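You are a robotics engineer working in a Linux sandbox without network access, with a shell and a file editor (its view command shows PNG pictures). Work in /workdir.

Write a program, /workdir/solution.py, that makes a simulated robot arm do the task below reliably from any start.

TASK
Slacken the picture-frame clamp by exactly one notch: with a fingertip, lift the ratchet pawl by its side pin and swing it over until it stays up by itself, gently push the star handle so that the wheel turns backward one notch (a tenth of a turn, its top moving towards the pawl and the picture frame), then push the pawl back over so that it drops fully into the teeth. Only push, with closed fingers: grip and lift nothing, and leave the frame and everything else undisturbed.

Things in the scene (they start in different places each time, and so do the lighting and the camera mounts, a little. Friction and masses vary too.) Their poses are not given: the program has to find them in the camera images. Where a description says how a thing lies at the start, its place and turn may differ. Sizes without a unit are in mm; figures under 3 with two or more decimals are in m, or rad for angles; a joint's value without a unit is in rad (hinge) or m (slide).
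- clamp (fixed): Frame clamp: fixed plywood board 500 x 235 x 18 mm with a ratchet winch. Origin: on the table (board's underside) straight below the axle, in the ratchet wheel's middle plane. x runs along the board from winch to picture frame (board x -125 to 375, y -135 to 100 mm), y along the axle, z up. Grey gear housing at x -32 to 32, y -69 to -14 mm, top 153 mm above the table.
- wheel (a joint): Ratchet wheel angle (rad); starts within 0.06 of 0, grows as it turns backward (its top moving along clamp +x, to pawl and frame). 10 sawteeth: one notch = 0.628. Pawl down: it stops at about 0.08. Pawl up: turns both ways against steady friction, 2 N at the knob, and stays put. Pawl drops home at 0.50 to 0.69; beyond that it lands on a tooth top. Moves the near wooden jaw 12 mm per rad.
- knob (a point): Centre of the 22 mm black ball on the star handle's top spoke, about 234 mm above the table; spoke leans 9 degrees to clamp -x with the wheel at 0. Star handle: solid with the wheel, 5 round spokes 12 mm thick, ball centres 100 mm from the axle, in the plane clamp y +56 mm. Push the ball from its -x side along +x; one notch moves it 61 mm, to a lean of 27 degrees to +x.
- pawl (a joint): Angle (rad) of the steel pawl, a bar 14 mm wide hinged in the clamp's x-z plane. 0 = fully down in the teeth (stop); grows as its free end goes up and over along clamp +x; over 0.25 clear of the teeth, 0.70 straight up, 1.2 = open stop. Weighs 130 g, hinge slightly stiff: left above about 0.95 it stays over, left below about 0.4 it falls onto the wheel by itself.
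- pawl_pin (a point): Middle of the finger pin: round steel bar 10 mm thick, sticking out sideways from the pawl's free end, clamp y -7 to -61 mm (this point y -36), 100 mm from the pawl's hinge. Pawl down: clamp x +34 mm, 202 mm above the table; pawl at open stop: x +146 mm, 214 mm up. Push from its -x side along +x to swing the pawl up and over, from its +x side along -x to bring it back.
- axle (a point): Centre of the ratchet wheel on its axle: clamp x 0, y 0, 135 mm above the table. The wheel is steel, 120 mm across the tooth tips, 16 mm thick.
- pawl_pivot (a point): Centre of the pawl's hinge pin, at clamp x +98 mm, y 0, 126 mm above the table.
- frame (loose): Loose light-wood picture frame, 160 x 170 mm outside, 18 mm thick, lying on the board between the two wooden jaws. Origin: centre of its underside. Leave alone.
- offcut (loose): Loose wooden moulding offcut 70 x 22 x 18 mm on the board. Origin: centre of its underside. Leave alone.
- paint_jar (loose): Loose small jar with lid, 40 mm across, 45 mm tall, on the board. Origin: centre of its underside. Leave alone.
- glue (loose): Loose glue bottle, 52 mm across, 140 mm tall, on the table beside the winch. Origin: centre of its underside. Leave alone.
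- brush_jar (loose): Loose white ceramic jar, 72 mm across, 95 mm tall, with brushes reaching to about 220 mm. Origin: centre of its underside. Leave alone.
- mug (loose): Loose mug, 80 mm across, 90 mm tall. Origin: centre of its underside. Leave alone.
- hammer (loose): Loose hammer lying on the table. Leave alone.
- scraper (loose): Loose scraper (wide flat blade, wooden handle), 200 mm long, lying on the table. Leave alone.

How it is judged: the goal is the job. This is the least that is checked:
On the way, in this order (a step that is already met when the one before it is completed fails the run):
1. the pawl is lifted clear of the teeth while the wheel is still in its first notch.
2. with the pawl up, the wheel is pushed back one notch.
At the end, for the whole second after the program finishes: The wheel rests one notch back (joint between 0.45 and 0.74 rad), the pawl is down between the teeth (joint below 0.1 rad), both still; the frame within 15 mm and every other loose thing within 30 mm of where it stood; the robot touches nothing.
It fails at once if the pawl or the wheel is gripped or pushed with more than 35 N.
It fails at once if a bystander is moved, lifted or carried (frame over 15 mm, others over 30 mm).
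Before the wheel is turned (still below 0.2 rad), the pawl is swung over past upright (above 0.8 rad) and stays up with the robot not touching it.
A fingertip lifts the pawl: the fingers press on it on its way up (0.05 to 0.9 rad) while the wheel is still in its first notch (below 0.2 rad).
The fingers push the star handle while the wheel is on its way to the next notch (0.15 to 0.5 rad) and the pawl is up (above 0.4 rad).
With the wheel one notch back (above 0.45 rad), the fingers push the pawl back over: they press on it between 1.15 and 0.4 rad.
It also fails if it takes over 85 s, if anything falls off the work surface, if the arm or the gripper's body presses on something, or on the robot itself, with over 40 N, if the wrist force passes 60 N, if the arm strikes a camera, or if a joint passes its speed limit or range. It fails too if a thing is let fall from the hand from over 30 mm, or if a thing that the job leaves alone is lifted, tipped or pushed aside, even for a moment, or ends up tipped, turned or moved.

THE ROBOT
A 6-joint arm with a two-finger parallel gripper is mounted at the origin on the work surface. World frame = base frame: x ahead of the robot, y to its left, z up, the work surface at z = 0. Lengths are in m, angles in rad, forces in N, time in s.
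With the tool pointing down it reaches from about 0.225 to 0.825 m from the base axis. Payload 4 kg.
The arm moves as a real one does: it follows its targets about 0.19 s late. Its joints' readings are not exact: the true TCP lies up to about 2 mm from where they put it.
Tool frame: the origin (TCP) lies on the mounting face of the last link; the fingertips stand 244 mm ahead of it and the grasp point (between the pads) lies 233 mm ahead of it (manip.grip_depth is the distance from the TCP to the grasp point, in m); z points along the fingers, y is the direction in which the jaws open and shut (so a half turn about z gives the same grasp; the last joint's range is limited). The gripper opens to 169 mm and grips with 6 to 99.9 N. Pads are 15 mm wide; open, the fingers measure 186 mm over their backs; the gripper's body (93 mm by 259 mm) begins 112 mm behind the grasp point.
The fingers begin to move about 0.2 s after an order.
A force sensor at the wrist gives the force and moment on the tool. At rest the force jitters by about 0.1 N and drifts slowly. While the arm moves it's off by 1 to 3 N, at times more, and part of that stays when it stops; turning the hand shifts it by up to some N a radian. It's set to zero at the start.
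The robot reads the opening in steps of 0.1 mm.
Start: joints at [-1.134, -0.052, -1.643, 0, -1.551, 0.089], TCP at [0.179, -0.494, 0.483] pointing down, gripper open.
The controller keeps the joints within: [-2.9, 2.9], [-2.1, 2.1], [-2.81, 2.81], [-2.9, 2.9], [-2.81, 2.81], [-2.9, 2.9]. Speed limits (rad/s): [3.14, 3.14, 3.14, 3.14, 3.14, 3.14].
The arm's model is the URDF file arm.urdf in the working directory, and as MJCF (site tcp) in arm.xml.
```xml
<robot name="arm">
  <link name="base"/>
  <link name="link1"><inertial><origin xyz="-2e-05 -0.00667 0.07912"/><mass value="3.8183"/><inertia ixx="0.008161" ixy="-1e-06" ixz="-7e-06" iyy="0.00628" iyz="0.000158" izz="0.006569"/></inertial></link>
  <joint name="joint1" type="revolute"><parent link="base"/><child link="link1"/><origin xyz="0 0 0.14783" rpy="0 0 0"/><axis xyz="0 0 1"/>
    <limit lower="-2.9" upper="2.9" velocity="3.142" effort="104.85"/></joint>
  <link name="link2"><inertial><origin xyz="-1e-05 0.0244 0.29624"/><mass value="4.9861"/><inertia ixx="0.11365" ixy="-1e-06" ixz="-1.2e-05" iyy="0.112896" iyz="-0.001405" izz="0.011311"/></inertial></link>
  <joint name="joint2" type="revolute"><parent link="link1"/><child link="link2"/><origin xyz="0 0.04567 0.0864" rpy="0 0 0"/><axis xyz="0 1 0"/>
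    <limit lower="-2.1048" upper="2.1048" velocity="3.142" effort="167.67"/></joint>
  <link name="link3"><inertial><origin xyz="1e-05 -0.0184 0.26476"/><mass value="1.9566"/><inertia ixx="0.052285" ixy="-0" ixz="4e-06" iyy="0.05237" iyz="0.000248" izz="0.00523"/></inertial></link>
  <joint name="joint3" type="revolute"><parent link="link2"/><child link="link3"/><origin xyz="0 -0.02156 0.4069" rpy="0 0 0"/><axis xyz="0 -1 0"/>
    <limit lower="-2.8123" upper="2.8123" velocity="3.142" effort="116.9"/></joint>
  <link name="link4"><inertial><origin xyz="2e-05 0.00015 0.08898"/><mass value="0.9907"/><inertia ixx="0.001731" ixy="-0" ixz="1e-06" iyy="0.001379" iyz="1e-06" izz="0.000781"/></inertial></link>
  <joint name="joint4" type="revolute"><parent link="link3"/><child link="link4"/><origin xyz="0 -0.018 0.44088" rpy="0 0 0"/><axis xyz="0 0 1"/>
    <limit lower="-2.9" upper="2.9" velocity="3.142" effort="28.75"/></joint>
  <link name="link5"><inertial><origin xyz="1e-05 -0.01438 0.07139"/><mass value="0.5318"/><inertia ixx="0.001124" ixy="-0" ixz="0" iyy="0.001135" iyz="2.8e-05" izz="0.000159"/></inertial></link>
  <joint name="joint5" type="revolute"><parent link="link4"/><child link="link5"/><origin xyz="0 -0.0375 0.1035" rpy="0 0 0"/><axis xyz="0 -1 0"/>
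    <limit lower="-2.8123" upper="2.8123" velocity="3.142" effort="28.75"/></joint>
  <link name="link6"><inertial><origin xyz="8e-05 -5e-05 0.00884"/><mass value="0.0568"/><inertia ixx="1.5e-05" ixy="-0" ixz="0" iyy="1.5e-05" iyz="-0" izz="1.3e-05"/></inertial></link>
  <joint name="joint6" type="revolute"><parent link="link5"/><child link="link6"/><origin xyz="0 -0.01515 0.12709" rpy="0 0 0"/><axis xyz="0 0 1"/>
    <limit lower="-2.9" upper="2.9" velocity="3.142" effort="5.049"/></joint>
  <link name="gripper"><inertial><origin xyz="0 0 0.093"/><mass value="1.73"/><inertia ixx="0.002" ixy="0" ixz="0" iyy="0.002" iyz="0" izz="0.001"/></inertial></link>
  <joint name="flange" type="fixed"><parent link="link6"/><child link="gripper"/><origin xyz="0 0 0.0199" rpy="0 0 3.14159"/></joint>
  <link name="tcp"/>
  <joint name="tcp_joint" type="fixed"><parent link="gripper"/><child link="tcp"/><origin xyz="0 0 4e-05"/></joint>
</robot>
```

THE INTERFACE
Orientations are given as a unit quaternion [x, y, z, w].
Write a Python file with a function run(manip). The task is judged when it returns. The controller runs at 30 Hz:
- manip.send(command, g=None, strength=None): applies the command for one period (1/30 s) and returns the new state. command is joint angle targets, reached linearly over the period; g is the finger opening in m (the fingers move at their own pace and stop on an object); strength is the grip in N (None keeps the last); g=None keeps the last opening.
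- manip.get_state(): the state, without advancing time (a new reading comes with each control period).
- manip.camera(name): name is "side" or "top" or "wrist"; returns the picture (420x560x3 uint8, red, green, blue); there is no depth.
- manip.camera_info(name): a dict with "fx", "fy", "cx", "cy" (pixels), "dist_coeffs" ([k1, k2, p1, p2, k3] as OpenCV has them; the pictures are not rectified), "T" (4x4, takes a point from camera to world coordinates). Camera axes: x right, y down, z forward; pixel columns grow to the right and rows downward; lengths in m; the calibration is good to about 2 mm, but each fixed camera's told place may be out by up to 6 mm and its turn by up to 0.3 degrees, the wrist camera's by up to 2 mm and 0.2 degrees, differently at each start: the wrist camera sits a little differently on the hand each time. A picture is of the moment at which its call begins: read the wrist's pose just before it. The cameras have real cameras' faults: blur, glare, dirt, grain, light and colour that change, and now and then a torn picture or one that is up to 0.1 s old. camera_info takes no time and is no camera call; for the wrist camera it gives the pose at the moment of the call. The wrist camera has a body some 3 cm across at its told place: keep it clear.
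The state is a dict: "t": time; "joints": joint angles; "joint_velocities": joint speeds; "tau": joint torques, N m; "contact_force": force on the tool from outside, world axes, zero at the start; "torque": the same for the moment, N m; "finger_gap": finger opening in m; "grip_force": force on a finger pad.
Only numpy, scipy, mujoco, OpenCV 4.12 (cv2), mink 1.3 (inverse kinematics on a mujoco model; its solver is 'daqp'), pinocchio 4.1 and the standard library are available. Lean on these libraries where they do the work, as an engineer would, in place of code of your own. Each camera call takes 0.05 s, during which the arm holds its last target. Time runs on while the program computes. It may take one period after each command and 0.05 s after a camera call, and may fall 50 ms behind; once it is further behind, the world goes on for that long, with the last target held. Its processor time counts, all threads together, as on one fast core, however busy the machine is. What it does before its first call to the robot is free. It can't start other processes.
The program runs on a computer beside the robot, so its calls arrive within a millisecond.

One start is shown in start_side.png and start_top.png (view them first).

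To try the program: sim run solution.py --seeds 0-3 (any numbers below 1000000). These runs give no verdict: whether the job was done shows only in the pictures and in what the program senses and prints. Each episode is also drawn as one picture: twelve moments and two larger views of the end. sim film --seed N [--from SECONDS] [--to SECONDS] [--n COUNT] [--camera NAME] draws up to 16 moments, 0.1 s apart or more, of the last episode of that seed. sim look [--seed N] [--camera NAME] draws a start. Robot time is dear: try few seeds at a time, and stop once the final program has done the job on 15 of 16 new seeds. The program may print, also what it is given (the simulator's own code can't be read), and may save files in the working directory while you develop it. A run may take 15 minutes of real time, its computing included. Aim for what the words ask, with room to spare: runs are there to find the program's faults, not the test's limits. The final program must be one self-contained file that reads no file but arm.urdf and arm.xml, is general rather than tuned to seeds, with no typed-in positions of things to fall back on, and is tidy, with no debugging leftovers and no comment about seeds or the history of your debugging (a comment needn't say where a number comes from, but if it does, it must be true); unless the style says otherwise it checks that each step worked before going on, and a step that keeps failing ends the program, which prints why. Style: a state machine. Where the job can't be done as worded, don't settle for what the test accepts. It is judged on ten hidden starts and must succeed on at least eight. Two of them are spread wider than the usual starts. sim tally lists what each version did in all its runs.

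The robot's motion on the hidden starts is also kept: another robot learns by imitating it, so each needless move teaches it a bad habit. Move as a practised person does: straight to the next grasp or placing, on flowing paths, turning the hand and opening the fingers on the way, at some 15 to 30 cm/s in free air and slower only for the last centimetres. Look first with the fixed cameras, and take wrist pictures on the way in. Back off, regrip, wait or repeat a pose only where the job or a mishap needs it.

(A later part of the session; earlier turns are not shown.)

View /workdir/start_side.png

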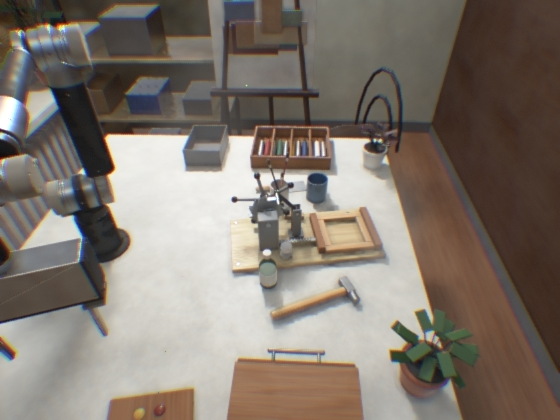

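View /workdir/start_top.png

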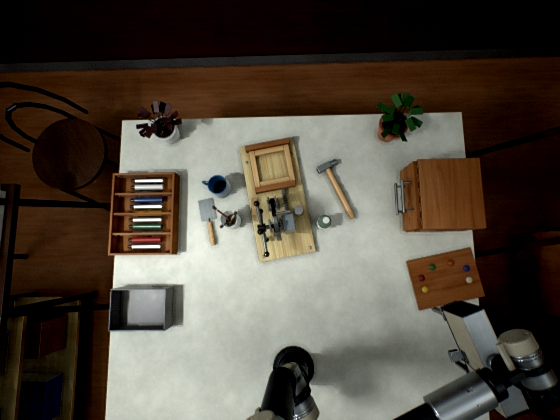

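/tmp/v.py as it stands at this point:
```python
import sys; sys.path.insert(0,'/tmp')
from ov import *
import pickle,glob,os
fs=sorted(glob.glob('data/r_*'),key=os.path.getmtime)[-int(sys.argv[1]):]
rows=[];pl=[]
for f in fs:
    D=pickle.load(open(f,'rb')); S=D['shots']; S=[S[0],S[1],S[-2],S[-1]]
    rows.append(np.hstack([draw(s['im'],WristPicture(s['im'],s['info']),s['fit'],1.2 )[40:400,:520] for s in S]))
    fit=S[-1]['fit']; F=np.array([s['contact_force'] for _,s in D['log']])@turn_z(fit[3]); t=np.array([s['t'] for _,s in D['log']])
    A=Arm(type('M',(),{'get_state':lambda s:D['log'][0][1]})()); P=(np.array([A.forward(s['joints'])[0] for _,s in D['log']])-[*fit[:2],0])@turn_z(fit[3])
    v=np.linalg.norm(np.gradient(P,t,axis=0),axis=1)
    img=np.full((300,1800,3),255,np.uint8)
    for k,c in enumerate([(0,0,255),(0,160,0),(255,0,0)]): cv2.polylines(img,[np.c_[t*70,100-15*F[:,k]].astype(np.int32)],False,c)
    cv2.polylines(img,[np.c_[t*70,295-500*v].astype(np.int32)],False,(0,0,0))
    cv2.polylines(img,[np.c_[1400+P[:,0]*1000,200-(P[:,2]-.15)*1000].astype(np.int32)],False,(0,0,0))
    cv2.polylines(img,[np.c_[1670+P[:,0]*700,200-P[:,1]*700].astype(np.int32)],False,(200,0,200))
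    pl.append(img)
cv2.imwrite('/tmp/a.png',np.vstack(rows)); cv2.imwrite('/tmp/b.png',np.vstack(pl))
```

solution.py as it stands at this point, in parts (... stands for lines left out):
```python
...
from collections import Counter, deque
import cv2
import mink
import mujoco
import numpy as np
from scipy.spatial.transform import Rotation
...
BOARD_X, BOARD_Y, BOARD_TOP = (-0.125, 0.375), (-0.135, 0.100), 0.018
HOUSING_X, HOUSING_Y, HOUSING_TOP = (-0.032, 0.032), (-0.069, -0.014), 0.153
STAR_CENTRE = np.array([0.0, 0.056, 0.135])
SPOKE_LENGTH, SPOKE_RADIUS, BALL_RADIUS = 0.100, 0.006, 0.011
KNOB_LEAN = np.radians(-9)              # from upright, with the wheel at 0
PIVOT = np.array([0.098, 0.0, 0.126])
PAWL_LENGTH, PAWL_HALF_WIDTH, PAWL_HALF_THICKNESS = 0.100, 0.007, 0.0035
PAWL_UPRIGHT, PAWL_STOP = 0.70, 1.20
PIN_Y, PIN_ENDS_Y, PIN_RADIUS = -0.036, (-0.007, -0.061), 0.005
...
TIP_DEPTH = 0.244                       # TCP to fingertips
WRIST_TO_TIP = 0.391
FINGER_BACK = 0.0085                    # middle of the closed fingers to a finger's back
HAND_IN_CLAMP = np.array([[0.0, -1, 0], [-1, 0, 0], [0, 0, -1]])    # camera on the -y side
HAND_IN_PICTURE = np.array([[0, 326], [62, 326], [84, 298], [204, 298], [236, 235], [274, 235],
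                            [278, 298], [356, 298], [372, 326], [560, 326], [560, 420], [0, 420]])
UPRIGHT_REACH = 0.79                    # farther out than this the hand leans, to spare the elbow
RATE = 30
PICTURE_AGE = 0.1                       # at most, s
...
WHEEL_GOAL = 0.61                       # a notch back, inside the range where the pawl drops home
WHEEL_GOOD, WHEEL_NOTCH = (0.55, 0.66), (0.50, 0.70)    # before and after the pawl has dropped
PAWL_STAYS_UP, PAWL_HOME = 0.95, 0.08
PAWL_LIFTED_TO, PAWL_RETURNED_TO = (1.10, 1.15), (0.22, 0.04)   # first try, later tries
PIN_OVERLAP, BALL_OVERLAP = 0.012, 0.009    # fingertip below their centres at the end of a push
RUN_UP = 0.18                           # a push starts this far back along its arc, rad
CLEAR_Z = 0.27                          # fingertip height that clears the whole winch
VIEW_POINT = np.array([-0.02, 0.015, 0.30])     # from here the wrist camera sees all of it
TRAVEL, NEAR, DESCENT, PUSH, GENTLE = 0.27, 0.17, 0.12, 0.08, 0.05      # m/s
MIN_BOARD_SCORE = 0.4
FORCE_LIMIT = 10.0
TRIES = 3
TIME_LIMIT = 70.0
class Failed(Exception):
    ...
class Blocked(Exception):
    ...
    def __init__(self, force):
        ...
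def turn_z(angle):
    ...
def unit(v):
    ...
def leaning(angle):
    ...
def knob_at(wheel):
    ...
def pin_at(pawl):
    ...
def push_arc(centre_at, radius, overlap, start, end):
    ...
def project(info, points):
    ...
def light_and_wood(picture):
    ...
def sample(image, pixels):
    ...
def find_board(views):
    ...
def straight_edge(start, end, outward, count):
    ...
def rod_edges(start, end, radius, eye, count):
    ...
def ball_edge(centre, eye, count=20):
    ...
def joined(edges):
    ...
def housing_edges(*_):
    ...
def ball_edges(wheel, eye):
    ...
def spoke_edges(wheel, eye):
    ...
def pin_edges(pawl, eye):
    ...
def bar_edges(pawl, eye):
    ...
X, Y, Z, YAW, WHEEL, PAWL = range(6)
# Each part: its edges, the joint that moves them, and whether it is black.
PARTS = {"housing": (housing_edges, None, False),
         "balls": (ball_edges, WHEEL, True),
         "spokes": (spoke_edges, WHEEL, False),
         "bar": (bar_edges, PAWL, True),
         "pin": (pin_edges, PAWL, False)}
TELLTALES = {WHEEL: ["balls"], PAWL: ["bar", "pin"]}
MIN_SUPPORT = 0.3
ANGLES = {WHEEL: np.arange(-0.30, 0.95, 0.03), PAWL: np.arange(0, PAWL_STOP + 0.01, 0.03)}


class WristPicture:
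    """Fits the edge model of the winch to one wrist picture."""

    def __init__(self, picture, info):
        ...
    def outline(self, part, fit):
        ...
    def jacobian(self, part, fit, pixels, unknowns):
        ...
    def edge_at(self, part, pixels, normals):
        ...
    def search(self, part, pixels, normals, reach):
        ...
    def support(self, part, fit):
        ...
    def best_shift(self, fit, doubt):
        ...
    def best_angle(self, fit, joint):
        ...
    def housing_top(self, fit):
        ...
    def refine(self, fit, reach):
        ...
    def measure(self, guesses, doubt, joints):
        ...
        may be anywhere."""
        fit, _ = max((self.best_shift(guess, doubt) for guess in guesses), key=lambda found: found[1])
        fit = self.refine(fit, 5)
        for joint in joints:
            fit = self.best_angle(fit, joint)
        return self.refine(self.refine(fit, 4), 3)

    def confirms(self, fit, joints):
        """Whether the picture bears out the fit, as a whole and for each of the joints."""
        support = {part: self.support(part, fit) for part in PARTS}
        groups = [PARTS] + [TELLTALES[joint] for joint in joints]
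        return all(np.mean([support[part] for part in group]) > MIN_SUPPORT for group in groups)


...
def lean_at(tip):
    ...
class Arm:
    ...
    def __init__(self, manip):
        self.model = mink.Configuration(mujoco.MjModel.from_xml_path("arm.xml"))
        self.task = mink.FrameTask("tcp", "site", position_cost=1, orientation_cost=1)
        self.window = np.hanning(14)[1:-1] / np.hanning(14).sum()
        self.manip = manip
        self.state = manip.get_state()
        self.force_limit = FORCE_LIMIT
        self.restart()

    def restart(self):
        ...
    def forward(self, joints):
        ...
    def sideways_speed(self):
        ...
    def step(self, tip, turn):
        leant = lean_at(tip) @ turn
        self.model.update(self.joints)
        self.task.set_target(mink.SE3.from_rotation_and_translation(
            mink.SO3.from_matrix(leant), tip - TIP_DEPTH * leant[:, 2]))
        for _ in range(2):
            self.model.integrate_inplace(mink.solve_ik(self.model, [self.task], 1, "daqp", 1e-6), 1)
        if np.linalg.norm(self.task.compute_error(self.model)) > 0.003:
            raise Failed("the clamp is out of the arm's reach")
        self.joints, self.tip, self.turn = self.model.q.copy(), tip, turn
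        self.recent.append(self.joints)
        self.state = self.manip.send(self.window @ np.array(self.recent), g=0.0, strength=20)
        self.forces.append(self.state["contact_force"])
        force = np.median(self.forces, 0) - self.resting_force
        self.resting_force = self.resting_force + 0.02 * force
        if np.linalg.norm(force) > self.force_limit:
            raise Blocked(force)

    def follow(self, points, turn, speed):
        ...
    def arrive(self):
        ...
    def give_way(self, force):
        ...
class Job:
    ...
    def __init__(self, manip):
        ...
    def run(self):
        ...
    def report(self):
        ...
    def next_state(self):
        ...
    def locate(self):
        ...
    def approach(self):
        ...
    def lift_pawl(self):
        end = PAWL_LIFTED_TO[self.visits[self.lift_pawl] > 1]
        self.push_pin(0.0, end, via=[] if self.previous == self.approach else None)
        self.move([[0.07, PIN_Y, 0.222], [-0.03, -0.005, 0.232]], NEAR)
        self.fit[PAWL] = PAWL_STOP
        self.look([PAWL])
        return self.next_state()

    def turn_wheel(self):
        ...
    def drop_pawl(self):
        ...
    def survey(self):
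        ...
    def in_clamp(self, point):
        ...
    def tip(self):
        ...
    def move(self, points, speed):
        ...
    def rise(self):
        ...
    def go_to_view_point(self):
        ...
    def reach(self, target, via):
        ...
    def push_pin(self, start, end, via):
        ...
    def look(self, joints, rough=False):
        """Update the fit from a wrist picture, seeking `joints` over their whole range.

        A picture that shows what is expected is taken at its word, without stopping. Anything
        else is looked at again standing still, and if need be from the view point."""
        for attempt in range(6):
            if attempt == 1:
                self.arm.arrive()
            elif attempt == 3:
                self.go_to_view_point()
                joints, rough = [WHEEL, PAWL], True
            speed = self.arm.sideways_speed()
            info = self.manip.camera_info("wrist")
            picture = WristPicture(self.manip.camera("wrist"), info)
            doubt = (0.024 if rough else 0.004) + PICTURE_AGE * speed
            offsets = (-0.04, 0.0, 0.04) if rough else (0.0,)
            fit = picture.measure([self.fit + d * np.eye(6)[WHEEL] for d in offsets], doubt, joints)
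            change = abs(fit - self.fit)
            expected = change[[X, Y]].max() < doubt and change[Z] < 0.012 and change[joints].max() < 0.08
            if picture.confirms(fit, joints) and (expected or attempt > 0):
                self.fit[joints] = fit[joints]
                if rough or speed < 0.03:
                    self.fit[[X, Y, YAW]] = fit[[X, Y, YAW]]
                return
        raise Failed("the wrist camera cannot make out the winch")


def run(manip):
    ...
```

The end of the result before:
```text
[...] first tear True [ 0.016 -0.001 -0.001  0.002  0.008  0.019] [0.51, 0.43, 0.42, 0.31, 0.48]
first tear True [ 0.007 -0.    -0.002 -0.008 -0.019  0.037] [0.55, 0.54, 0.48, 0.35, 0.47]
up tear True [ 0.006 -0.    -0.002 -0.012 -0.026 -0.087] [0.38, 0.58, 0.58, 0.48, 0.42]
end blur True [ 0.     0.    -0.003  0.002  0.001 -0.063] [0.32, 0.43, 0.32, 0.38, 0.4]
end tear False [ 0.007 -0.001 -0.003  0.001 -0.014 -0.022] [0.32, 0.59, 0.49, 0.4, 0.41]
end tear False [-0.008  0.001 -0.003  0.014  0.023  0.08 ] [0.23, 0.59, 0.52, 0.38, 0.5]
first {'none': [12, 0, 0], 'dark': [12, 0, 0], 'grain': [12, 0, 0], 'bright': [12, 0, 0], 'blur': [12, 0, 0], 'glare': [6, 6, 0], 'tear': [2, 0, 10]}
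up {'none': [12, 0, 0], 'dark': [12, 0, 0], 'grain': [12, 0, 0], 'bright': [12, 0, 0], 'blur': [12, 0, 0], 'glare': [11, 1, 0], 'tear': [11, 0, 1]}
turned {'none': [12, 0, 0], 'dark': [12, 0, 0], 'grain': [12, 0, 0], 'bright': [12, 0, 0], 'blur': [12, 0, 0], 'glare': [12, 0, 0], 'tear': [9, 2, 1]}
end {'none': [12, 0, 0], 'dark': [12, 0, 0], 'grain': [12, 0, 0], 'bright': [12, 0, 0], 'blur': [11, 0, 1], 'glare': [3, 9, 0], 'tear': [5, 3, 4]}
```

```bash
cd /workdir; cat > /tmp/g.py <<'E'
exec(open('/tmp/stress.py').read().split('res=')[0])
D=pickle.load(open(glob.glob('data/r_0.581*')[0],'rb'))['shots']
cv2.imwrite('/tmp/a.png',cv2.resize(np.hstack([D[1]['im'][150:400,40:480],D[2]['im'][150:400,40:480]])[...,::-1],None,fx=2,fy=2))
R=collections.defaultdict(list)
for f in sorted(glob.glob('data/r_*')):
    S=pickle.load(open(f,'rb'))['shots']
    for name,s in(('first',S[0]),('end',S[-1])):
      for k in('none','glare','glare','glare','grain','wrong','wrong','wrong','wrong'):
        g=s['fit'].copy(); g[2]=0; W=WristPicture(deg(s['im'],k),s['info'])
        if k=='wrong': a=rng.uniform(0,7); g[:2]+=rng.uniform(.045,.09)*np.array([np.cos(a),np.sin(a)])
        else: g+=rng.uniform(-1,1,6)*[.01,.01,0,.03,0,0]
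        fit=W.measure([g],.024,[WHEEL]); sp=[W.support(p,fit) for p in PARTS]
        R[k].append([abs(fit-s['fit'])[:2].max()*1000,np.mean(sp),sp[1],np.mean(sp[3:])])
np.set_printoptions(precision=2,suppress=True)
for k,v in R.items(): print(k,np.min(v,0),np.median(v,0),np.max(v,0))
E
python3 /tmp/g.py
```

View /tmp/a.png

```text
none [0.03 0.49 0.55 0.45] [0.04 0.53 0.57 0.47] [0.16 0.58 0.64 0.53]
glare [0.06 0.17 0.31 0.12] [0.29 0.3  0.37 0.28] [0.87 0.45 0.53 0.48]
grain [0.06 0.46 0.54 0.42] [0.28 0.51 0.58 0.48] [0.64 0.58 0.64 0.56]
wrong [12.77  0.1   0.04  0.05] [56.86  0.17  0.12  0.19] [86.58  0.31  0.33  0.38]
```

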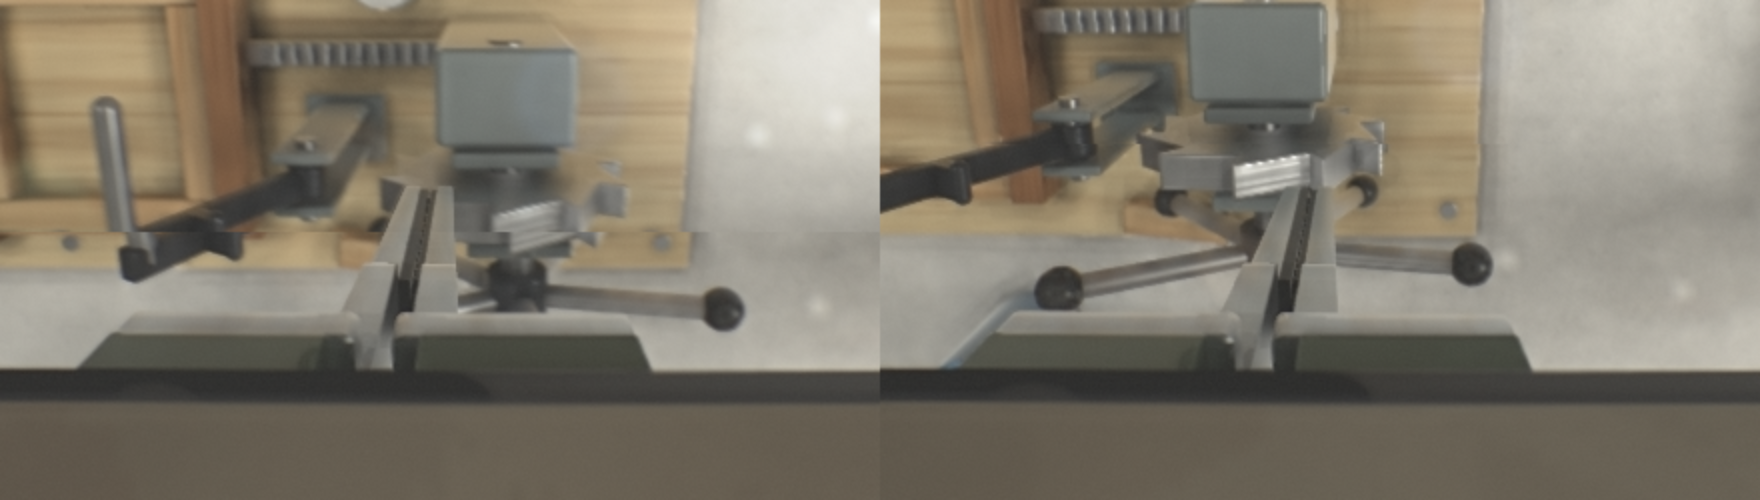

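```bash
cd /workdir; python3 - <<'E'
s=open('solution.py').read()
def rep(a,b):
    global s
    assert s.count(a)==1,a
    s=s.replace(a,b)
rep("MIN_SUPPORT = 0.3\n","MIN_SUPPORT = (0.30, 0.22)              # in passing, standing still\n")
rep("def confirms(self, fit, joints)","def confirms(self, fit, joints, least)")
rep("> MIN_SUPPORT for","> least for")
rep("if picture.confirms(fit, joints) and (expected or attempt > 0):","if (expected or attempt > 0) and picture.confirms(fit, joints, MIN_SUPPORT[attempt > 0]):")
rep("[-0.03, -0.005, 0.232]","[-0.02, -0.008, 0.23]")
open('solution.py','w').write(s)
E
cat > /tmp/k.py <<'E'
import sys; sys.path.insert(0,'/workdir')
import solution as S, numpy as np
class M:
    def __init__(s): s.q=[np.array([-1.134,-.052,-1.643,0,-1.551,.089])]
    def get_state(s): return dict(t=len(s.q)/30,joints=s.q[-1],joint_velocities=np.zeros(6),contact_force=np.zeros(3))
    def send(s,q,**k): s.q.append(q); return s.get_state()
for pose in [(.35,0,0),(.36,-.2,.8),(.38,.22,-.8),(.66,.2,.3),(.7,0,0),(.68,-.2,-.3),(.6,.25,-.8),(.6,-.22,.8)]:
    m=M(); J=S.Job(m)
    def locate(): J.fit[[0,1,3]]=pose; return J.approach
    J.locate=locate; J.look=lambda *a,**k:None
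    try: J.run(); r='ok'
    except S.Failed as e: r=e
    q=np.array(m.q); print(pose,r,round(len(q)/30,1),'v',(abs(np.diff(q,axis=0))*30).max(0).round(2),q.min(0).round(2),q.max(0).round(2))
E
python3 /tmp/k.py
cat > fault.py <<'E'

PAWL_LIFTED_TO=(0.5,1.15); PAWL_RETURNED_TO=(0.7,0.04)
_init=Job.__init__
def init(s,m): _init(s,m); s.shortfall=SHIFT
Job.__init__=init
_ns=Job.next_state
def ns(s):
    n=_ns(s); print(round(s.arm.state['t'],1),s.report(),'->',n and n.__name__, round(s.shortfall,4)); return n
Job.next_state=ns
E
(cat solution.py fault.py; echo SHIFT=-0.013; cat dev_tail.py) > f1.py; (cat solution.py fault.py; echo 'SHIFT=0.012; PAWL_LIFTED_TO=(1.4,1.15); PAWL_RETURNED_TO=(0.22,0.04)'; cat dev_tail.py) > f2.py
sim run f1.py --seeds 7; sim run f2.py --seeds 8
```

```text
(0.35, 0, 0) ok 14.6 v [0.78 0.47 0.36 0.   0.3  0.97] [-1.13 -0.68 -2.15 -0.   -1.8   0.09] [ 0.34 -0.04 -1.64  0.   -1.46  1.91]
(0.36, -0.2, 0.8) ok 14.0 v [0.59 0.4  0.38 0.   0.31 0.3 ] [-1.13 -0.52 -2.06 -0.   -1.74  0.09] [-0.1  -0.05 -1.64  0.   -1.45  0.67]
(0.38, 0.22, -0.8) the clamp is out of the arm's reach 2.6 v [0.9  0.53 0.4  0.   0.2  1.33] [-1.13 -0.62 -1.97  0.   -1.81  0.09] [ 0.48 -0.05 -1.64  0.   -1.55  2.73]
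(0.66, 0.2, 0.3) ok 15.8 v [0.61 0.56 0.74 0.02 0.5  0.63] [-1.13 -0.26 -1.77 -0.01 -1.77  0.09] [ 0.45  0.66 -0.75  0.   -1.41  1.72]
(0.7, 0, 0) ok 15.3 v [0.55 0.52 0.72 0.02 0.51 0.68] [-1.13 -0.14 -1.68 -0.01 -1.78  0.09] [ 0.16  0.66 -0.75  0.   -1.38  1.73]
(0.68, -0.2, -0.3) ok 14.8 v [0.51 0.51 0.73 0.02 0.52 0.82] [-1.13 -0.06 -1.64 -0.01 -1.79  0.09] [-0.13  0.66 -0.75  0.   -1.36  1.74]
(0.6, 0.25, -0.8) the clamp is out of the arm's reach 7.8 v [0.68 0.5  0.6  0.   0.23 1.05] [-1.13 -0.37 -1.85 -0.   -1.73  0.09] [ 0.49  0.32 -1.23  0.   -1.45  2.86]
(0.6, -0.22, 0.8) ok 14.7 v [0.51 0.44 0.62 0.   0.31 0.28] [-1.13 -0.07 -1.64 -0.   -1.76  0.09] [-0.1   0.55 -0.93  0.   -1.47  0.68]
seed 7: ran (29.47 s, 0.67 s of it while the program computed)
  peaks (forces smoothed over 0.04 s; joint_speed as a share of its limit): {'wrist_N': 5.2, 'joint_speed': 0.25}
  printed:
    3.4 wheel -0.05 rad, pawl 0.00 rad -> lift_pawl -0.013
    6.9 wheel -0.05 rad, pawl -0.00 rad -> lift_pawl -0.013
    11.7 wheel -0.05 rad, pawl 1.22 rad -> turn_wheel -0.013
    15.5 wheel 0.47 rad, pawl 1.22 rad -> turn_wheel -0.0007
    16.8 wheel 0.59 rad, pawl 1.22 rad -> drop_pawl 0.001
    22.1 wheel 0.60 rad, pawl 0.71 rad -> drop_pawl 0.001
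    28.0 wheel 0.60 rad, pawl 0.00 rad -> None 0.001
    Done: wheel 0.60 rad, pawl 0.00 rad
    3.4 [526.4 150.6  -1.8] [ 0.068 -0.053  0.011] [0.55 0.57 0.57 0.33 0.45]
    6.4 [527.  150.5  -2.5] [ 0.066 -0.04   0.37 ] [0.51 0.36 0.37 0.08 0.44]
    6.9 [525.9 150.   -0.6] [ 0.06  -0.071 -0.003] [0.54 0.52 0.71 0.37 0.35]
    11.7 [527.1 150.7  -3.2] [ 0.068 -0.034  1.216] [0.5  0.34 0.35 0.49 0.69]
    14.7 [526.6 150.5  -2.7] [0.067 0.466 1.227] [0.62 0.63 0.51 0.62 0.79]
    15.3 [526.6 150.4  -2.6] [0.068 0.474 1.225] [0.64 0.64 0.5  0.6  0.77]
    16.6 [526.5 150.3  -2.4] [0.067 0.593 1.224] [0.62 0.62 0.57 0.59 0.79]
    21.6 [525.9 150.2  -1.5] [0.061 0.602 0.706] [0.57 0.61 0.59 0.17 0.75]
    22.2 [525.7 150.2  -1.5] [0.061 0.604 0.709] [0.57 0.6  0.61 0.18 0.78]
    28.0 [526.2 150.4  -2.3] [0.064 0.605 0.004] [0.53 0.62 0.61 0.45 0.55]
    coarse [0.522 0.149 0.07 ]
seed 7 drawn, picture: /workdir/pics/film_26_7.png
1 run
seed 8: ran (23.55 s, 0.7 s of it while the program computed)
  peaks (forces smoothed over 0.04 s; joint_speed as a share of its limit): {'wrist_N': 26.31, 'joint_speed': 0.25}
  printed:
    3.3 wheel 0.03 rad, pawl 0.00 rad -> lift_pawl 0.012
    lift_pawl was blocked: 12 N on the fingertip
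    9.9 wheel 0.03 rad, pawl 1.22 rad -> turn_wheel 0.012
    13.7 wheel 0.74 rad, pawl 1.22 rad -> turn_wheel 0.0002
    16.5 wheel 0.64 rad, pawl 1.22 rad -> drop_pawl -0.0022
    22.1 wheel 0.62 rad, pawl 0.01 rad -> None -0.0022
    Done: wheel 0.62 rad, pawl 0.01 rad
    3.3 [613.7  58.2  -1.7] [-0.09   0.031 -0.004] [0.54 0.63 0.55 0.49 0.57]
    9.4 [613.3  58.   -1.4] [-0.09   0.029  1.21 ] [0.58 0.72 0.6  0.59 0.77]
    10.0 [613.1  58.1  -1.4] [-0.092  0.027  1.216] [0.54 0.71 0.6  0.56 0.77]
    12.9 [613.6  58.3  -2.5] [-0.088  0.731  1.223] [0.55 0.62 0.51 0.59 0.78]
    13.5 [613.7  58.3  -2.4] [-0.087  0.742  1.22 ] [0.61 0.62 0.52 0.58 0.79]
    16.4 [613.7  58.4  -2.2] [-0.086  0.637  1.216] [0.66 0.67 0.49 0.54 0.69]
    22.1 [613.2  57.8  -1.9] [-0.092  0.621  0.01 ] [0.54 0.62 0.52 0.43 0.63]
    coarse [ 0.614  0.058 -0.105]
seed 8 drawn, picture: /workdir/pics/film_27_8.png
1 run
```

```bash
cd /workdir; python3 - <<'E'
s=open('solution.py').read()
def rep(a,b):
    global s
    assert s.count(a)==1,a
    s=s.replace(a,b)
rep('''        self.task = mink.FrameTask("tcp", "site", position_cost=1, orientation_cost=1)
''','''        # The hand's heading is the first thing to give when the last joint nears its limit.
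        self.task = mink.FrameTask("tcp", "site", position_cost=1, orientation_cost=[1, 1, 0.01])
        self.limits = [mink.ConfigurationLimit(self.model.model, min_distance_from_limits=0.06)]
''')
rep('''            self.model.integrate_inplace(mink.solve_ik(self.model, [self.task], 1, "daqp", 1e-6), 1)
        if np.linalg.norm(self.task.compute_error(self.model)) > 0.003:
''','''            change = mink.solve_ik(self.model, [self.task], 1, "daqp", 1e-6, limits=self.limits)
            self.model.integrate_inplace(change, 1)
        if np.linalg.norm(self.task.compute_error(self.model)[:5]) > 0.003:
''')
open('solution.py','w').write(s)
E
python3 /tmp/k.py; cat solution.py
```

```text
(0.35, 0, 0) ok 14.6 v [0.78 0.47 0.36 0.   0.3  0.97] [-1.13 -0.68 -2.15 -0.   -1.8   0.09] [ 0.34 -0.04 -1.64  0.   -1.46  1.91]
(0.36, -0.2, 0.8) ok 14.0 v [0.59 0.4  0.38 0.   0.31 0.3 ] [-1.13 -0.52 -2.06 -0.   -1.74  0.09] [-0.1  -0.05 -1.64  0.   -1.45  0.67]
(0.38, 0.22, -0.8) ok 15.4 v [0.9  0.53 0.4  0.   0.3  1.33] [-1.13 -0.62 -2.01 -0.   -1.81  0.09] [ 0.78 -0.05 -1.64  0.   -1.47  2.84]
(0.66, 0.2, 0.3) ok 15.8 v [0.61 0.56 0.74 0.02 0.5  0.63] [-1.13 -0.26 -1.77 -0.01 -1.77  0.09] [ 0.45  0.66 -0.75  0.   -1.41  1.72]
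(0.7, 0, 0) ok 15.3 v [0.55 0.52 0.72 0.02 0.51 0.68] [-1.13 -0.14 -1.68 -0.01 -1.78  0.09] [ 0.16  0.66 -0.75  0.   -1.38  1.73]
(0.68, -0.2, -0.3) ok 14.8 v [0.51 0.51 0.73 0.02 0.52 0.82] [-1.13 -0.06 -1.64 -0.01 -1.79  0.09] [-0.13  0.66 -0.75  0.   -1.36  1.74]
(0.6, 0.25, -0.8) ok 15.8 v [0.68 0.5  0.6  0.   0.31 1.05] [-1.13 -0.37 -1.85 -0.   -1.73  0.09] [ 0.58  0.42 -1.13  0.   -1.45  2.84]
(0.6, -0.22, 0.8) ok 14.7 v [0.51 0.44 0.62 0.   0.31 0.28] [-1.13 -0.07 -1.64 -0.   -1.76  0.09] [-0.1   0.55 -0.93  0.   -1.47  0.68]
"""Slacken a picture-frame clamp by one ratchet notch, pushing with one fingertip.

The fixed cameras find the clamp's board. Wrist pictures are then matched against a model
of the clamp's edges, which gives its pose and the angles of wheel and pawl. The hand points
down with its jaws along the clamp's x axis, so every push is made with the flat back of one
closed finger. Positions are in the clamp's frame, in metres, unless they say otherwise.
"""
from collections import Counter, deque

import cv2
import mink
import mujoco
import numpy as np
from scipy.spatial.transform import Rotation

# The clamp.
BOARD_X, BOARD_Y, BOARD_TOP = (-0.125, 0.375), (-0.135, 0.100), 0.018
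HOUSING_X, HOUSING_Y, HOUSING_TOP = (-0.032, 0.032), (-0.069, -0.014), 0.153
STAR_CENTRE = np.array([0.0, 0.056, 0.135])
SPOKE_LENGTH, SPOKE_RADIUS, BALL_RADIUS = 0.100, 0.006, 0.011
KNOB_LEAN = np.radians(-9)              # from upright, with the wheel at 0
PIVOT = np.array([0.098, 0.0, 0.126])
PAWL_LENGTH, PAWL_HALF_WIDTH, PAWL_HALF_THICKNESS = 0.100, 0.007, 0.0035
PAWL_UPRIGHT, PAWL_STOP = 0.70, 1.20
PIN_Y, PIN_ENDS_Y, PIN_RADIUS = -0.036, (-0.007, -0.061), 0.005

# The hand.
TIP_DEPTH = 0.244                       # TCP to fingertips
WRIST_TO_TIP = 0.391
FINGER_BACK = 0.0085                    # middle of the closed fingers to a finger's back
HAND_IN_CLAMP = np.array([[0.0, -1, 0], [-1, 0, 0], [0, 0, -1]])    # camera on the -y side
HAND_IN_PICTURE = np.array([[0, 326], [62, 326], [84, 298], [204, 298], [236, 235], [274, 235],
                            [278, 298], [356, 298], [372, 326], [560, 326], [560, 420], [0, 420]])
UPRIGHT_REACH = 0.79                    # farther out than this the hand leans, to spare the elbow
RATE = 30
PICTURE_AGE = 0.1                       # at most, s

# The job.
WHEEL_GOAL = 0.61                       # a notch back, inside the range where the pawl drops home
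WHEEL_GOOD, WHEEL_NOTCH = (0.55, 0.66), (0.50, 0.70)    # before and after the pawl has dropped
PAWL_STAYS_UP, PAWL_HOME = 0.95, 0.08
PAWL_LIFTED_TO, PAWL_RETURNED_TO = (1.10, 1.15), (0.22, 0.04)   # first try, later tries
PIN_OVERLAP, BALL_OVERLAP = 0.012, 0.009    # fingertip below their centres at the end of a push
RUN_UP = 0.18                           # a push starts this far back along its arc, rad
CLEAR_Z = 0.27                          # fingertip height that clears the whole winch
VIEW_POINT = np.array([-0.02, 0.015, 0.30])     # from here the wrist camera sees all of it
TRAVEL, NEAR, DESCENT, PUSH, GENTLE = 0.27, 0.17, 0.12, 0.08, 0.05      # m/s
MIN_BOARD_SCORE = 0.4
FORCE_LIMIT = 10.0
TRIES = 3
TIME_LIMIT = 70.0


class Failed(Exception):
    """A step cannot be completed."""


class Blocked(Exception):
    """The fingertip has met more resistance than any push needs."""

    def __init__(self, force):
        super().__init__(f"{np.linalg.norm(force):.0f} N on the fingertip")
        self.force = force


# ---------------------------------------------------------------- geometry

def turn_z(angle):
    c, s = np.cos(angle), np.sin(angle)
    return np.array([[c, -s, 0], [s, c, 0], [0, 0, 1]])


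def unit(v):
    return v / np.linalg.norm(v, axis=-1, keepdims=True)


def leaning(angle):
    """Unit vector(s) in the x-z plane, leaning from upright towards +x."""
    return np.stack([np.sin(angle), np.zeros_like(angle), np.cos(angle)], -1)


def knob_at(wheel):
    return STAR_CENTRE + SPOKE_LENGTH * leaning(wheel + KNOB_LEAN)


def pin_at(pawl):
    return PIVOT + [0, PIN_Y, 0] + PAWL_LENGTH * leaning(pawl - PAWL_UPRIGHT)


def push_arc(centre_at, radius, overlap, start, end):
    """Fingertip path that swings a round part from one joint angle to another.

    The finger rises as the part turns, so that it rolls on it and friction cannot jam it."""
    way = np.sign(end - start)
    return np.array([centre_at(angle) - [way * (radius + FINGER_BACK), 0, overlap + radius * abs(end - angle)]
                     for angle in np.linspace(start, end, 24)])


def project(info, points):
    """Pixels of world points (cv2.projectPoints, without the cost of its Jacobian)."""
    local = (points - info["T"][:3, 3]) @ info["T"][:3, :3]
    x, y = local[..., 0] / local[..., 2], local[..., 1] / local[..., 2]
    k1, k2, p1, p2, k3 = info["dist_coeffs"]
    r = x * x + y * y
    radial = 1 + r * (k1 + r * (k2 + r * k3))
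    u = x * radial + 2 * p1 * x * y + p2 * (r + 2 * x * x)
    v = y * radial + 2 * p2 * x * y + p1 * (r + 2 * y * y)
    return np.stack([info["fx"] * u + info["cx"], info["fy"] * v + info["cy"]], -1)


# ---------------------------------------------------------------- vision

def light_and_wood(picture):
    """Brightness, and a yellowness whose steps depend neither on exposure nor on white balance."""
    colour = cv2.GaussianBlur(picture.astype(np.float32), (0, 0), 1.0) + 6
    return (cv2.transform(colour, np.array([[1 / 3, 1 / 3, 1 / 3]])),
            cv2.transform(cv2.log(colour), np.array([[0.5, 0.5, -1]])))


def sample(image, pixels):
    return cv2.remap(image, pixels.astype(np.float32), None, cv2.INTER_LINEAR,
                     borderMode=cv2.BORDER_REPLICATE)


def find_board(views):
    """Clamp pose (x, y, yaw) and match score, from a plan of where the views show wood."""
    cell, half = 0.008, 40
    xs, ys = np.arange(0.0, 1.3, cell), np.arange(-0.7, 0.7, cell)
    gx, gy = np.meshgrid(xs, ys)
    plane = np.stack([gx, gy, np.full_like(gx, BOARD_TOP)], -1)
    in_reach = (np.hypot(gx, gy) < 0.825) & (gx > 0.2) & (abs(gy) < 0.4)
    plan = np.zeros(gx.shape, np.float32)
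    for picture, info in views:
        wood = sample(light_and_wood(picture)[1], project(info, plane))
        plan += np.clip((wood - np.median(wood[in_reach])) / 0.3, 0, 1) / len(views)

    centre = np.array([np.mean(BOARD_X), np.mean(BOARD_Y), 0])
    half_size = np.array([np.ptp(BOARD_X), np.ptp(BOARD_Y)]) / 2
    steps = np.arange(-half, half + 1) * cell
    window = np.stack(np.meshgrid(steps, steps, [0.0]), -1)[:, :, 0]
    matches = []
    for yaw in np.radians(np.arange(-180, 180, 2)):
        local = window @ turn_z(yaw)
        outside = (abs(local[..., :2]) - half_size).max(-1)
        template = np.select([outside < 0, outside < 0.035], [1, -1]).astype(np.float32)
        x, y, _ = np.moveaxis(local + centre, -1, 0)
        template[(x > -0.05) & (x < 0.13) & (abs(y) < 0.07)] = -0.3     # the steel winch
        scores = cv2.matchTemplate(plan, template, cv2.TM_CCORR) / template.clip(0).sum()
        _, score, _, (i, j) = cv2.minMaxLoc(scores)
        origin = [xs[i + half], ys[j + half], 0] - turn_z(yaw) @ centre
        matches.append((score, origin[0], origin[1], yaw))
    score, *pose = max(matches)
    return np.array(pose), score


def straight_edge(start, end, outward, count):
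    return np.linspace(start, end, count), np.tile(unit(np.array(outward)), (count, 1))


def rod_edges(start, end, radius, eye, count):
    """Both silhouette lines of a round rod."""
    axis = np.linspace(start, end, count)
    side = unit(np.cross(end - start, start - eye))
    outward = np.repeat([side, -side], count, 0)
    return np.tile(axis, (2, 1)) + radius * outward, outward


def ball_edge(centre, eye, count=20):
    sight = unit(centre - eye)
    across = unit(np.cross(sight, [0, 1, 0]))
    angles = np.linspace(0, 2 * np.pi, count, endpoint=False)[:, None]
    outward = np.cos(angles) * across + np.sin(angles) * np.cross(sight, across)
    return centre + BALL_RADIUS * outward, outward


def joined(edges):
    return tuple(np.concatenate(column) for column in zip(*edges))


def housing_edges(*_):
    (x0, x1), (y0, y1), z = HOUSING_X, HOUSING_Y, HOUSING_TOP
    return joined([straight_edge([x, y0 + 0.005, z], [x, y1 - 0.018, z], [x, 0, 0], 10) for x in (x0, x1)]
                  + [straight_edge([x0 + 0.005, y0, z], [x1 - 0.005, y0, z], [0, -1, 0], 10)])


def ball_edges(wheel, eye):
    return joined([ball_edge(knob_at(wheel + k * 2 * np.pi / 5), eye) for k in range(5)])


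def spoke_edges(wheel, eye):
    spokes = [knob_at(wheel + k * 2 * np.pi / 5) - STAR_CENTRE for k in range(5)]
    return joined([rod_edges(STAR_CENTRE + 0.35 * s, STAR_CENTRE + 0.82 * s, SPOKE_RADIUS, eye, 5)
                   for s in spokes])


def pin_edges(pawl, eye):
    middle = pin_at(pawl)
    start, end = (middle + [0, y - PIN_Y, 0] for y in PIN_ENDS_Y)
    return rod_edges(start - [0, 0.004, 0], end + [0, 0.003, 0], PIN_RADIUS, eye, 16)


def bar_edges(pawl, eye):
    """Both silhouette lines of the pawl's bar."""
    along, across = leaning(pawl - PAWL_UPRIGHT), leaning(pawl - PAWL_UPRIGHT + np.pi / 2)
    start, end = PIVOT + 0.035 * along, PIVOT + PAWL_LENGTH * along
    side = unit(np.cross(along, start - eye))
    corner = (np.sign(side[1]) * np.array([0, PAWL_HALF_WIDTH, 0])
              + np.sign(side @ across) * PAWL_HALF_THICKNESS * across)
    return joined([straight_edge(start + s * corner, end + s * corner, s * side, 12) for s in (1, -1)])


# A fit's unknowns: the clamp's position and yaw, and its two joint angles.
X, Y, Z, YAW, WHEEL, PAWL = range(6)
# Each part: its edges, the joint that moves them, and whether it is black.
PARTS = {"housing": (housing_edges, None, False),
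         "balls": (ball_edges, WHEEL, True),
         "spokes": (spoke_edges, WHEEL, False),
         "bar": (bar_edges, PAWL, True),
         "pin": (pin_edges, PAWL, False)}
TELLTALES = {WHEEL: ["balls"], PAWL: ["bar", "pin"]}
MIN_SUPPORT = (0.30, 0.22)              # in passing, standing still
ANGLES = {WHEEL: np.arange(-0.30, 0.95, 0.03), PAWL: np.arange(0, PAWL_STOP + 0.01, 0.03)}


class WristPicture:
    """Fits the edge model of the winch to one wrist picture."""

    def __init__(self, picture, info):
        self.info = info
        self.view = np.zeros(picture.shape[:2], np.float32)
        self.view[4:-4, 4:-4] = 1
        cv2.fillPoly(self.view, [HAND_IN_PICTURE], 0)
        light, self.wood = light_and_wood(picture)
        level = cv2.blur(light, (11, 11))
        self.slopes = [cv2.merge([cv2.Sobel(light, -1, *order, scale=1 / 8) / level,
                                  cv2.Sobel(self.wood, -1, *order, scale=1 / 8)])
                       for order in ((1, 0), (0, 1))]

    def outline(self, part, fit):
        """Pixels of a part's edges and their outward normals in the picture."""
        edges, joint, _ = PARTS[part]
        turn = turn_z(fit[YAW])
        eye = (self.info["T"][:3, 3] - fit[:3]) @ turn
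        points, outward = edges(None if joint is None else fit[joint], eye)
        pixels, beyond = project(self.info, np.array([points, points + 0.001 * outward]) @ turn.T + fit[:3])
        return pixels, unit(beyond - pixels)

    def jacobian(self, part, fit, pixels, unknowns):
        return np.stack([(self.outline(part, fit + 1e-4 * np.eye(6)[k])[0] - pixels) / 1e-4
                         for k in unknowns], -1)

    def edge_at(self, part, pixels, normals):
        """Slope across the outline, and how surely (0 to 1) that is an edge running along it."""
        dx, dy = (sample(slope, pixels) for slope in self.slopes)
        across = dx * normals[..., :1] + dy * normals[..., 1:]
        sure = across ** 2 / (dx ** 2 + dy ** 2 + np.array([0.04, 0.025]) ** 2)
        light, wood = across[..., 0], across[..., 1]
        if PARTS[part][2]:
            slope, sure = light, sure[..., 0] * (light > 0)
        else:
            slope, sure = abs(light) + 2 * wood.clip(0), np.maximum(sure[..., 0], sure[..., 1] * (wood > 0))
        return slope, sure ** 2 * sample(self.view, pixels)

    def search(self, part, pixels, normals, reach):
        """Offset to the best edge within `reach` pixels of each outline point, and its sureness."""
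        offsets = np.arange(-3 * reach, 3 * reach + 1) / 3
        slope, sure = self.edge_at(part, pixels + offsets[:, None, None] * normals, normals)
        peak = np.zeros(slope.shape, bool)
        peak[1:-1] = (slope[1:-1] >= slope[:-2]) & (slope[1:-1] > slope[2:])
        sure = sure * peak
        best = (np.sqrt(abs(slope)) * sure * np.exp(-(offsets[:, None] / reach) ** 2)).argmax(0)
        return offsets[best], sure[best, np.arange(len(best))]

    def support(self, part, fit):
        """Share of a part's visible outline that lies on an edge in the picture."""
        pixels, normals = self.outline(part, fit)
        offset, sure = self.search(part, pixels, normals, 3)
        visible = sample(self.view, pixels[None]).sum()
        return (sure * np.exp(-(offset / 2) ** 2)).sum() / max(visible, len(pixels) / 3)

    def best_shift(self, fit, doubt):
        """The fit moved over the table, by up to `doubt`, to where it matches best, and its score."""
        steps = np.linspace(-doubt, doubt, 2 * int(doubt / 0.002) + 1)
        shifts = np.stack(np.meshgrid(steps, steps), -1).reshape(-1, 2)
        scores = 0
        for part in PARTS:
            pixels, normals = self.outline(part, fit)
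            moves = self.jacobian(part, fit, pixels, (X, Y)) @ shifts.T
            scores += self.edge_at(part, pixels + moves.transpose(2, 0, 1), normals)[1].sum(1)
        return fit + np.r_[shifts[scores.argmax()], 0, 0, 0, 0], scores.max()

    def best_angle(self, fit, joint):
        """The fit with the joint at the angle, out of its whole range, that matches best."""
        trials = np.tile(fit, (len(ANGLES[joint]), 1))
        trials[:, joint] = ANGLES[joint]
        scores = 0
        for part in (part for part in PARTS if PARTS[part][1] == joint):
            pixels, normals = map(np.array, zip(*(self.outline(part, trial) for trial in trials)))
            sure = np.max([self.edge_at(part, pixels + offset * normals, normals)[1]
                           for offset in (-1, 0, 1)], 0)
            if part == "pin":
                # Many lines run parallel to the pin: ask for both its edges, with grey between.
                inside = sample(self.wood, np.mean(np.split(pixels, 2, 1), 0))
                grey = np.median(sample(self.wood, self.housing_top(fit)))
                sure = 2 * np.sqrt(np.prod(np.split(sure, 2, 1), 0)) / (1 + ((inside - grey).clip(0) / 0.2) ** 4)
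            scores += sure.sum(1)
        return trials[scores.argmax()]

    def housing_top(self, fit):
        """Pixels inside the top of the grey housing."""
        pixels = self.outline("housing", fit)[0]
        return (pixels + pixels.mean(0))[None] / 2

    def refine(self, fit, reach):
        """One robust Gauss-Newton step towards the edges within `reach` pixels."""
        rows, found = [], []
        for part, (_, joint, _) in PARTS.items():
            pixels, normals = self.outline(part, fit)
            unknowns = [X, Y, Z, YAW] + ([] if joint is None else [joint])
            row = np.zeros((len(pixels), 6))
            row[:, unknowns] = np.einsum("pi,pik->pk", normals, self.jacobian(part, fit, pixels, unknowns))
            rows.append(row)
            found.append(self.search(part, pixels, normals, reach))
        jacobian, (offset, sure) = np.vstack(rows), joined(found)
        damping, step = np.diag(np.array([0.01, 0.01, 0.001, 0.03, 0.1, 0.1]) ** -2), np.zeros(6)
        for scale in np.geomspace(reach, 0.8, 8):
            weighted = jacobian.T * (sure / (1 + ((offset - jacobian @ step) / scale) ** 2))
            step = np.linalg.solve(weighted @ jacobian + damping, weighted @ offset)
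        return fit + step

    def measure(self, guesses, doubt, joints):
        """The best fit, from guesses whose position may be out by `doubt` and whose `joints`
        may be anywhere."""
        fit, _ = max((self.best_shift(guess, doubt) for guess in guesses), key=lambda found: found[1])
        fit = self.refine(fit, 5)
        for joint in joints:
            fit = self.best_angle(fit, joint)
        return self.refine(self.refine(fit, 4), 3)

    def confirms(self, fit, joints, least):
        """Whether the picture bears out the fit, as a whole and for each of the joints."""
        support = {part: self.support(part, fit) for part in PARTS}
        groups = [PARTS] + [TELLTALES[joint] for joint in joints]
        return all(np.mean([support[part] for part in group]) > least for group in groups)


# ---------------------------------------------------------------- motion

def lean_at(tip):
    """Outward lean of the fingers that keeps the wrist within the upright reach."""
    reach = np.linalg.norm(tip[:2])
    angle = max(0.0, reach - UPRIGHT_REACH) / WRIST_TO_TIP
    return Rotation.from_rotvec(angle * np.array([tip[1], -tip[0], 0]) / reach).as_matrix()


class Arm:
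    """Leads the fingertip along straight legs; a moving average of the joint targets rounds
    the corners and ramps the speed, so that successive legs flow into each other."""

    def __init__(self, manip):
        self.model = mink.Configuration(mujoco.MjModel.from_xml_path("arm.xml"))
        # The hand's heading is the first thing to give when the last joint nears its limit.
        self.task = mink.FrameTask("tcp", "site", position_cost=1, orientation_cost=[1, 1, 0.01])
        self.limits = [mink.ConfigurationLimit(self.model.model, min_distance_from_limits=0.06)]
        self.window = np.hanning(14)[1:-1] / np.hanning(14).sum()
        self.manip = manip
        self.state = manip.get_state()
        self.force_limit = FORCE_LIMIT
        self.restart()

    def restart(self):
        """Carry on from where the arm really is."""
        self.joints = np.array(self.state["joints"])
        self.recent = deque([self.joints] * len(self.window), len(self.window))
        self.tip, leant = self.forward(self.joints)
        self.turn = lean_at(self.tip).T @ leant
        self.resting_force = np.array(self.state["contact_force"])
        self.forces = deque([self.resting_force] * 3, 3)

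    def forward(self, joints):
        self.model.update(joints)
        pose = self.model.get_transform_frame_to_world("tcp", "site").as_matrix()
        return pose[:3, 3] + TIP_DEPTH * pose[:3, 2], pose[:3, :3]

    def sideways_speed(self):
        joints = np.array(self.state["joints"])
        ahead = joints + 0.01 * np.array(self.state["joint_velocities"])
        return np.linalg.norm((self.forward(ahead)[0] - self.forward(joints)[0])[:2]) / 0.01

    def step(self, tip, turn):
        leant = lean_at(tip) @ turn
        self.model.update(self.joints)
        self.task.set_target(mink.SE3.from_rotation_and_translation(
            mink.SO3.from_matrix(leant), tip - TIP_DEPTH * leant[:, 2]))
        for _ in range(2):
            change = mink.solve_ik(self.model, [self.task], 1, "daqp", 1e-6, limits=self.limits)
            self.model.integrate_inplace(change, 1)
        if np.linalg.norm(self.task.compute_error(self.model)[:5]) > 0.003:
            raise Failed("the clamp is out of the arm's reach")
        self.joints, self.tip, self.turn = self.model.q.copy(), tip, turn
        self.recent.append(self.joints)
        self.state = self.manip.send(self.window @ np.array(self.recent), g=0.0, strength=20)
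        self.forces.append(self.state["contact_force"])
        force = np.median(self.forces, 0) - self.resting_force
        self.resting_force = self.resting_force + 0.02 * force
        if np.linalg.norm(force) > self.force_limit:
            raise Blocked(force)

    def follow(self, points, turn, speed):
        """Through the world points, turning the hand to `turn` on the way."""
        points = np.vstack([self.tip, points])
        along = np.r_[0, np.linalg.norm(np.diff(points, axis=0), axis=1).cumsum()]
        start = self.turn
        swing = Rotation.from_matrix(turn @ start.T).as_rotvec()
        count = max(1, round(RATE * max(along[-1] / speed, np.linalg.norm(swing))))
        for share in np.arange(1, count + 1) / count:
            tip = np.array([np.interp(share * along[-1], along, axis) for axis in points.T])
            self.step(tip, Rotation.from_rotvec(share * swing).as_matrix() @ start)

    def arrive(self):
        """Let the smoothed and lagging arm get to the end of its last leg."""
        for _ in range(len(self.window) + 2):
            self.step(self.tip, self.turn)

    def give_way(self, force):
        """Stop pushing and move a little way along the force on the fingertip."""
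        self.restart()
        self.force_limit = np.inf
        self.follow([self.tip + 0.012 * unit(force)], self.turn, PUSH)
        self.arrive()
        self.force_limit = FORCE_LIMIT
        self.restart()


# ---------------------------------------------------------------- the job

class Job:
    """State machine: each state does one step, looks at the result and returns the next state."""

    def __init__(self, manip):
        self.arm = Arm(manip)
        self.manip = manip
        self.fit = np.zeros(6)          # the clamp as last seen
        self.shortfall = 0.0            # how far the knob lagged the fingertip in the last push
        self.visits = Counter()
        self.previous = None            # the state before the present one

    def run(self):
        state = self.locate
        while state is not None:
            self.visits[state] += 1
            if self.visits[state] > TRIES:
                raise Failed(f"{state.__name__} still does not work after {TRIES} tries ({self.report()})")
            if self.arm.state["t"] > TIME_LIMIT:
                raise Failed(f"out of time before {state.__name__} ({self.report()})")
            try:
                following = state()
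            except Blocked as blocked:
                print(f"{state.__name__} was blocked: {blocked}")
                self.arm.give_way(blocked.force)
                following = self.survey
            self.previous, state = state, following

    def report(self):
        return f"wheel {self.fit[WHEEL]:.2f} rad, pawl {self.fit[PAWL]:.2f} rad"

    def next_state(self):
        """The step that the wheel's and the pawl's angles call for."""
        wheel, pawl = self.fit[WHEEL], self.fit[PAWL]
        if pawl < PAWL_HOME and WHEEL_NOTCH[0] < wheel < WHEEL_NOTCH[1]:
            return None
        if WHEEL_GOOD[0] < wheel < WHEEL_GOOD[1]:
            return self.drop_pawl
        return self.turn_wheel if pawl > PAWL_STAYS_UP else self.lift_pawl

    # States.

    def locate(self):
        views = [(self.manip.camera(name), self.manip.camera_info(name)) for name in ("top", "side")]
        self.fit[[X, Y, YAW]], score = find_board(views)
        return self.approach if score > MIN_BOARD_SCORE else self.locate

    def approach(self):
        """Fly to the pin, and take the first wrist picture on the way down to it."""
        self.move([[0, PIN_Y, 0.335]], TRAVEL)
        self.move([[0, PIN_Y, CLEAR_Z]], DESCENT)
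        self.look([WHEEL], rough=True)
        return self.next_state()

    def lift_pawl(self):
        end = PAWL_LIFTED_TO[self.visits[self.lift_pawl] > 1]
        self.push_pin(0.0, end, via=[] if self.previous == self.approach else None)
        self.move([[0.07, PIN_Y, 0.222], [-0.02, -0.008, 0.23]], NEAR)
        self.fit[PAWL] = PAWL_STOP
        self.look([PAWL])
        return self.next_state()

    def turn_wheel(self):
        way = np.sign(WHEEL_GOAL - self.fit[WHEEL])
        start = self.fit[WHEEL] - way * RUN_UP
        arc = push_arc(knob_at, BALL_RADIUS, BALL_OVERLAP, start, WHEEL_GOAL) + [self.shortfall, 0, 0]
        if self.previous == self.lift_pawl and start < 0:
            via = [arc[0] + [-0.014, -0.028, 0.008], arc[0] + [-0.014, -0.004, 0]]
        elif self.previous == self.turn_wheel and way * (knob_at(WHEEL_GOAL) - self.tip())[0] > 0:
            via = []
        else:
            via = None
        self.reach(arc[0], via)
        self.move(arc, GENTLE)
        self.arm.arrive()
        pushed_to = self.arm.tip
        self.fit[WHEEL] = WHEEL_GOAL
        self.look([WHEEL])
        touching = knob_at(self.fit[WHEEL])[0] - way * (BALL_RADIUS + FINGER_BACK)
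        self.shortfall = np.clip(self.in_clamp(pushed_to)[0] - touching, -0.008, 0.008)
        self.move([self.tip() + [-way * 0.014, 0, 0.007]], DESCENT)
        return self.next_state()

    def drop_pawl(self):
        end = PAWL_RETURNED_TO[self.visits[self.drop_pawl] > 1]
        over_pin = [[0.016, 0.018, 0.238], [0.13, PIN_Y, 0.25], [0.178, PIN_Y, 0.245]]
        behind_knob = self.previous == self.turn_wheel and self.tip()[0] < knob_at(WHEEL_GOAL)[0]
        self.push_pin(PAWL_STOP, end, via=over_pin if behind_knob else None)
        self.move([[self.tip()[0] + 0.006, PIN_Y, 0.255], VIEW_POINT], NEAR)
        self.arm.arrive()
        self.fit[PAWL] = 0.0
        self.look([WHEEL, PAWL])
        return self.next_state()

    def survey(self):
        """After a mishap: get clear and see how things stand."""
        self.go_to_view_point()
        self.look([WHEEL, PAWL], rough=True)
        return self.next_state()

    # Moving, in the clamp's frame.

    def in_clamp(self, point):
        return (point - self.fit[:3]) @ turn_z(self.fit[YAW])

    def tip(self):
        return self.in_clamp(self.arm.tip)

    def move(self, points, speed):
        turn = turn_z(self.fit[YAW])
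        self.arm.follow(np.array(points) @ turn.T + self.fit[:3], turn @ HAND_IN_CLAMP, speed)

    def rise(self):
        x, y, z = self.tip()
        if z < CLEAR_Z:
            self.move([[x, y, CLEAR_Z + 0.01]], DESCENT)

    def go_to_view_point(self):
        self.rise()
        self.move([VIEW_POINT], NEAR)
        self.arm.arrive()

    def reach(self, target, via):
        """To the start of a push: by the short way `via`, or else over the top of the winch."""
        if via is None or self.tip()[2] > CLEAR_Z + 0.02:
            self.rise()
            via = [[*target[:2], CLEAR_Z]]
        if via:
            self.move(via, NEAR)
        self.move([target], DESCENT)

    def push_pin(self, start, end, via):
        arc = push_arc(pin_at, PIN_RADIUS, PIN_OVERLAP, start - RUN_UP * np.sign(end - start), end)
        self.reach(arc[0], via)
        self.move(arc[:6], GENTLE)
        self.move(arc[6:], PUSH)
        self.arm.arrive()

    # Looking.

    def look(self, joints, rough=False):
        """Update the fit from a wrist picture, seeking `joints` over their whole range.

        A picture that shows what is expected is taken at its word, without stopping. Anything
        else is looked at again standing still, and if need be from the view point."""
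        for attempt in range(6):
            if attempt == 1:
                self.arm.arrive()
            elif attempt == 3:
                self.go_to_view_point()
                joints, rough = [WHEEL, PAWL], True
            speed = self.arm.sideways_speed()
            info = self.manip.camera_info("wrist")
            picture = WristPicture(self.manip.camera("wrist"), info)
            doubt = (0.024 if rough else 0.004) + PICTURE_AGE * speed
            offsets = (-0.04, 0.0, 0.04) if rough else (0.0,)
            fit = picture.measure([self.fit + d * np.eye(6)[WHEEL] for d in offsets], doubt, joints)
            change = abs(fit - self.fit)
            expected = change[[X, Y]].max() < doubt and change[Z] < 0.012 and change[joints].max() < 0.08
            if (expected or attempt > 0) and picture.confirms(fit, joints, MIN_SUPPORT[attempt > 0]):
                self.fit[joints] = fit[joints]
                if rough or speed < 0.03:
                    self.fit[[X, Y, YAW]] = fit[[X, Y, YAW]]
                return
        raise Failed("the wrist camera cannot make out the winch")


def run(manip):
    job = Job(manip)
    try:
        job.run()
    except Failed as failure:
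        print(f"Stopped: {failure}")
    else:
        print(f"Done: {job.report()}")
```

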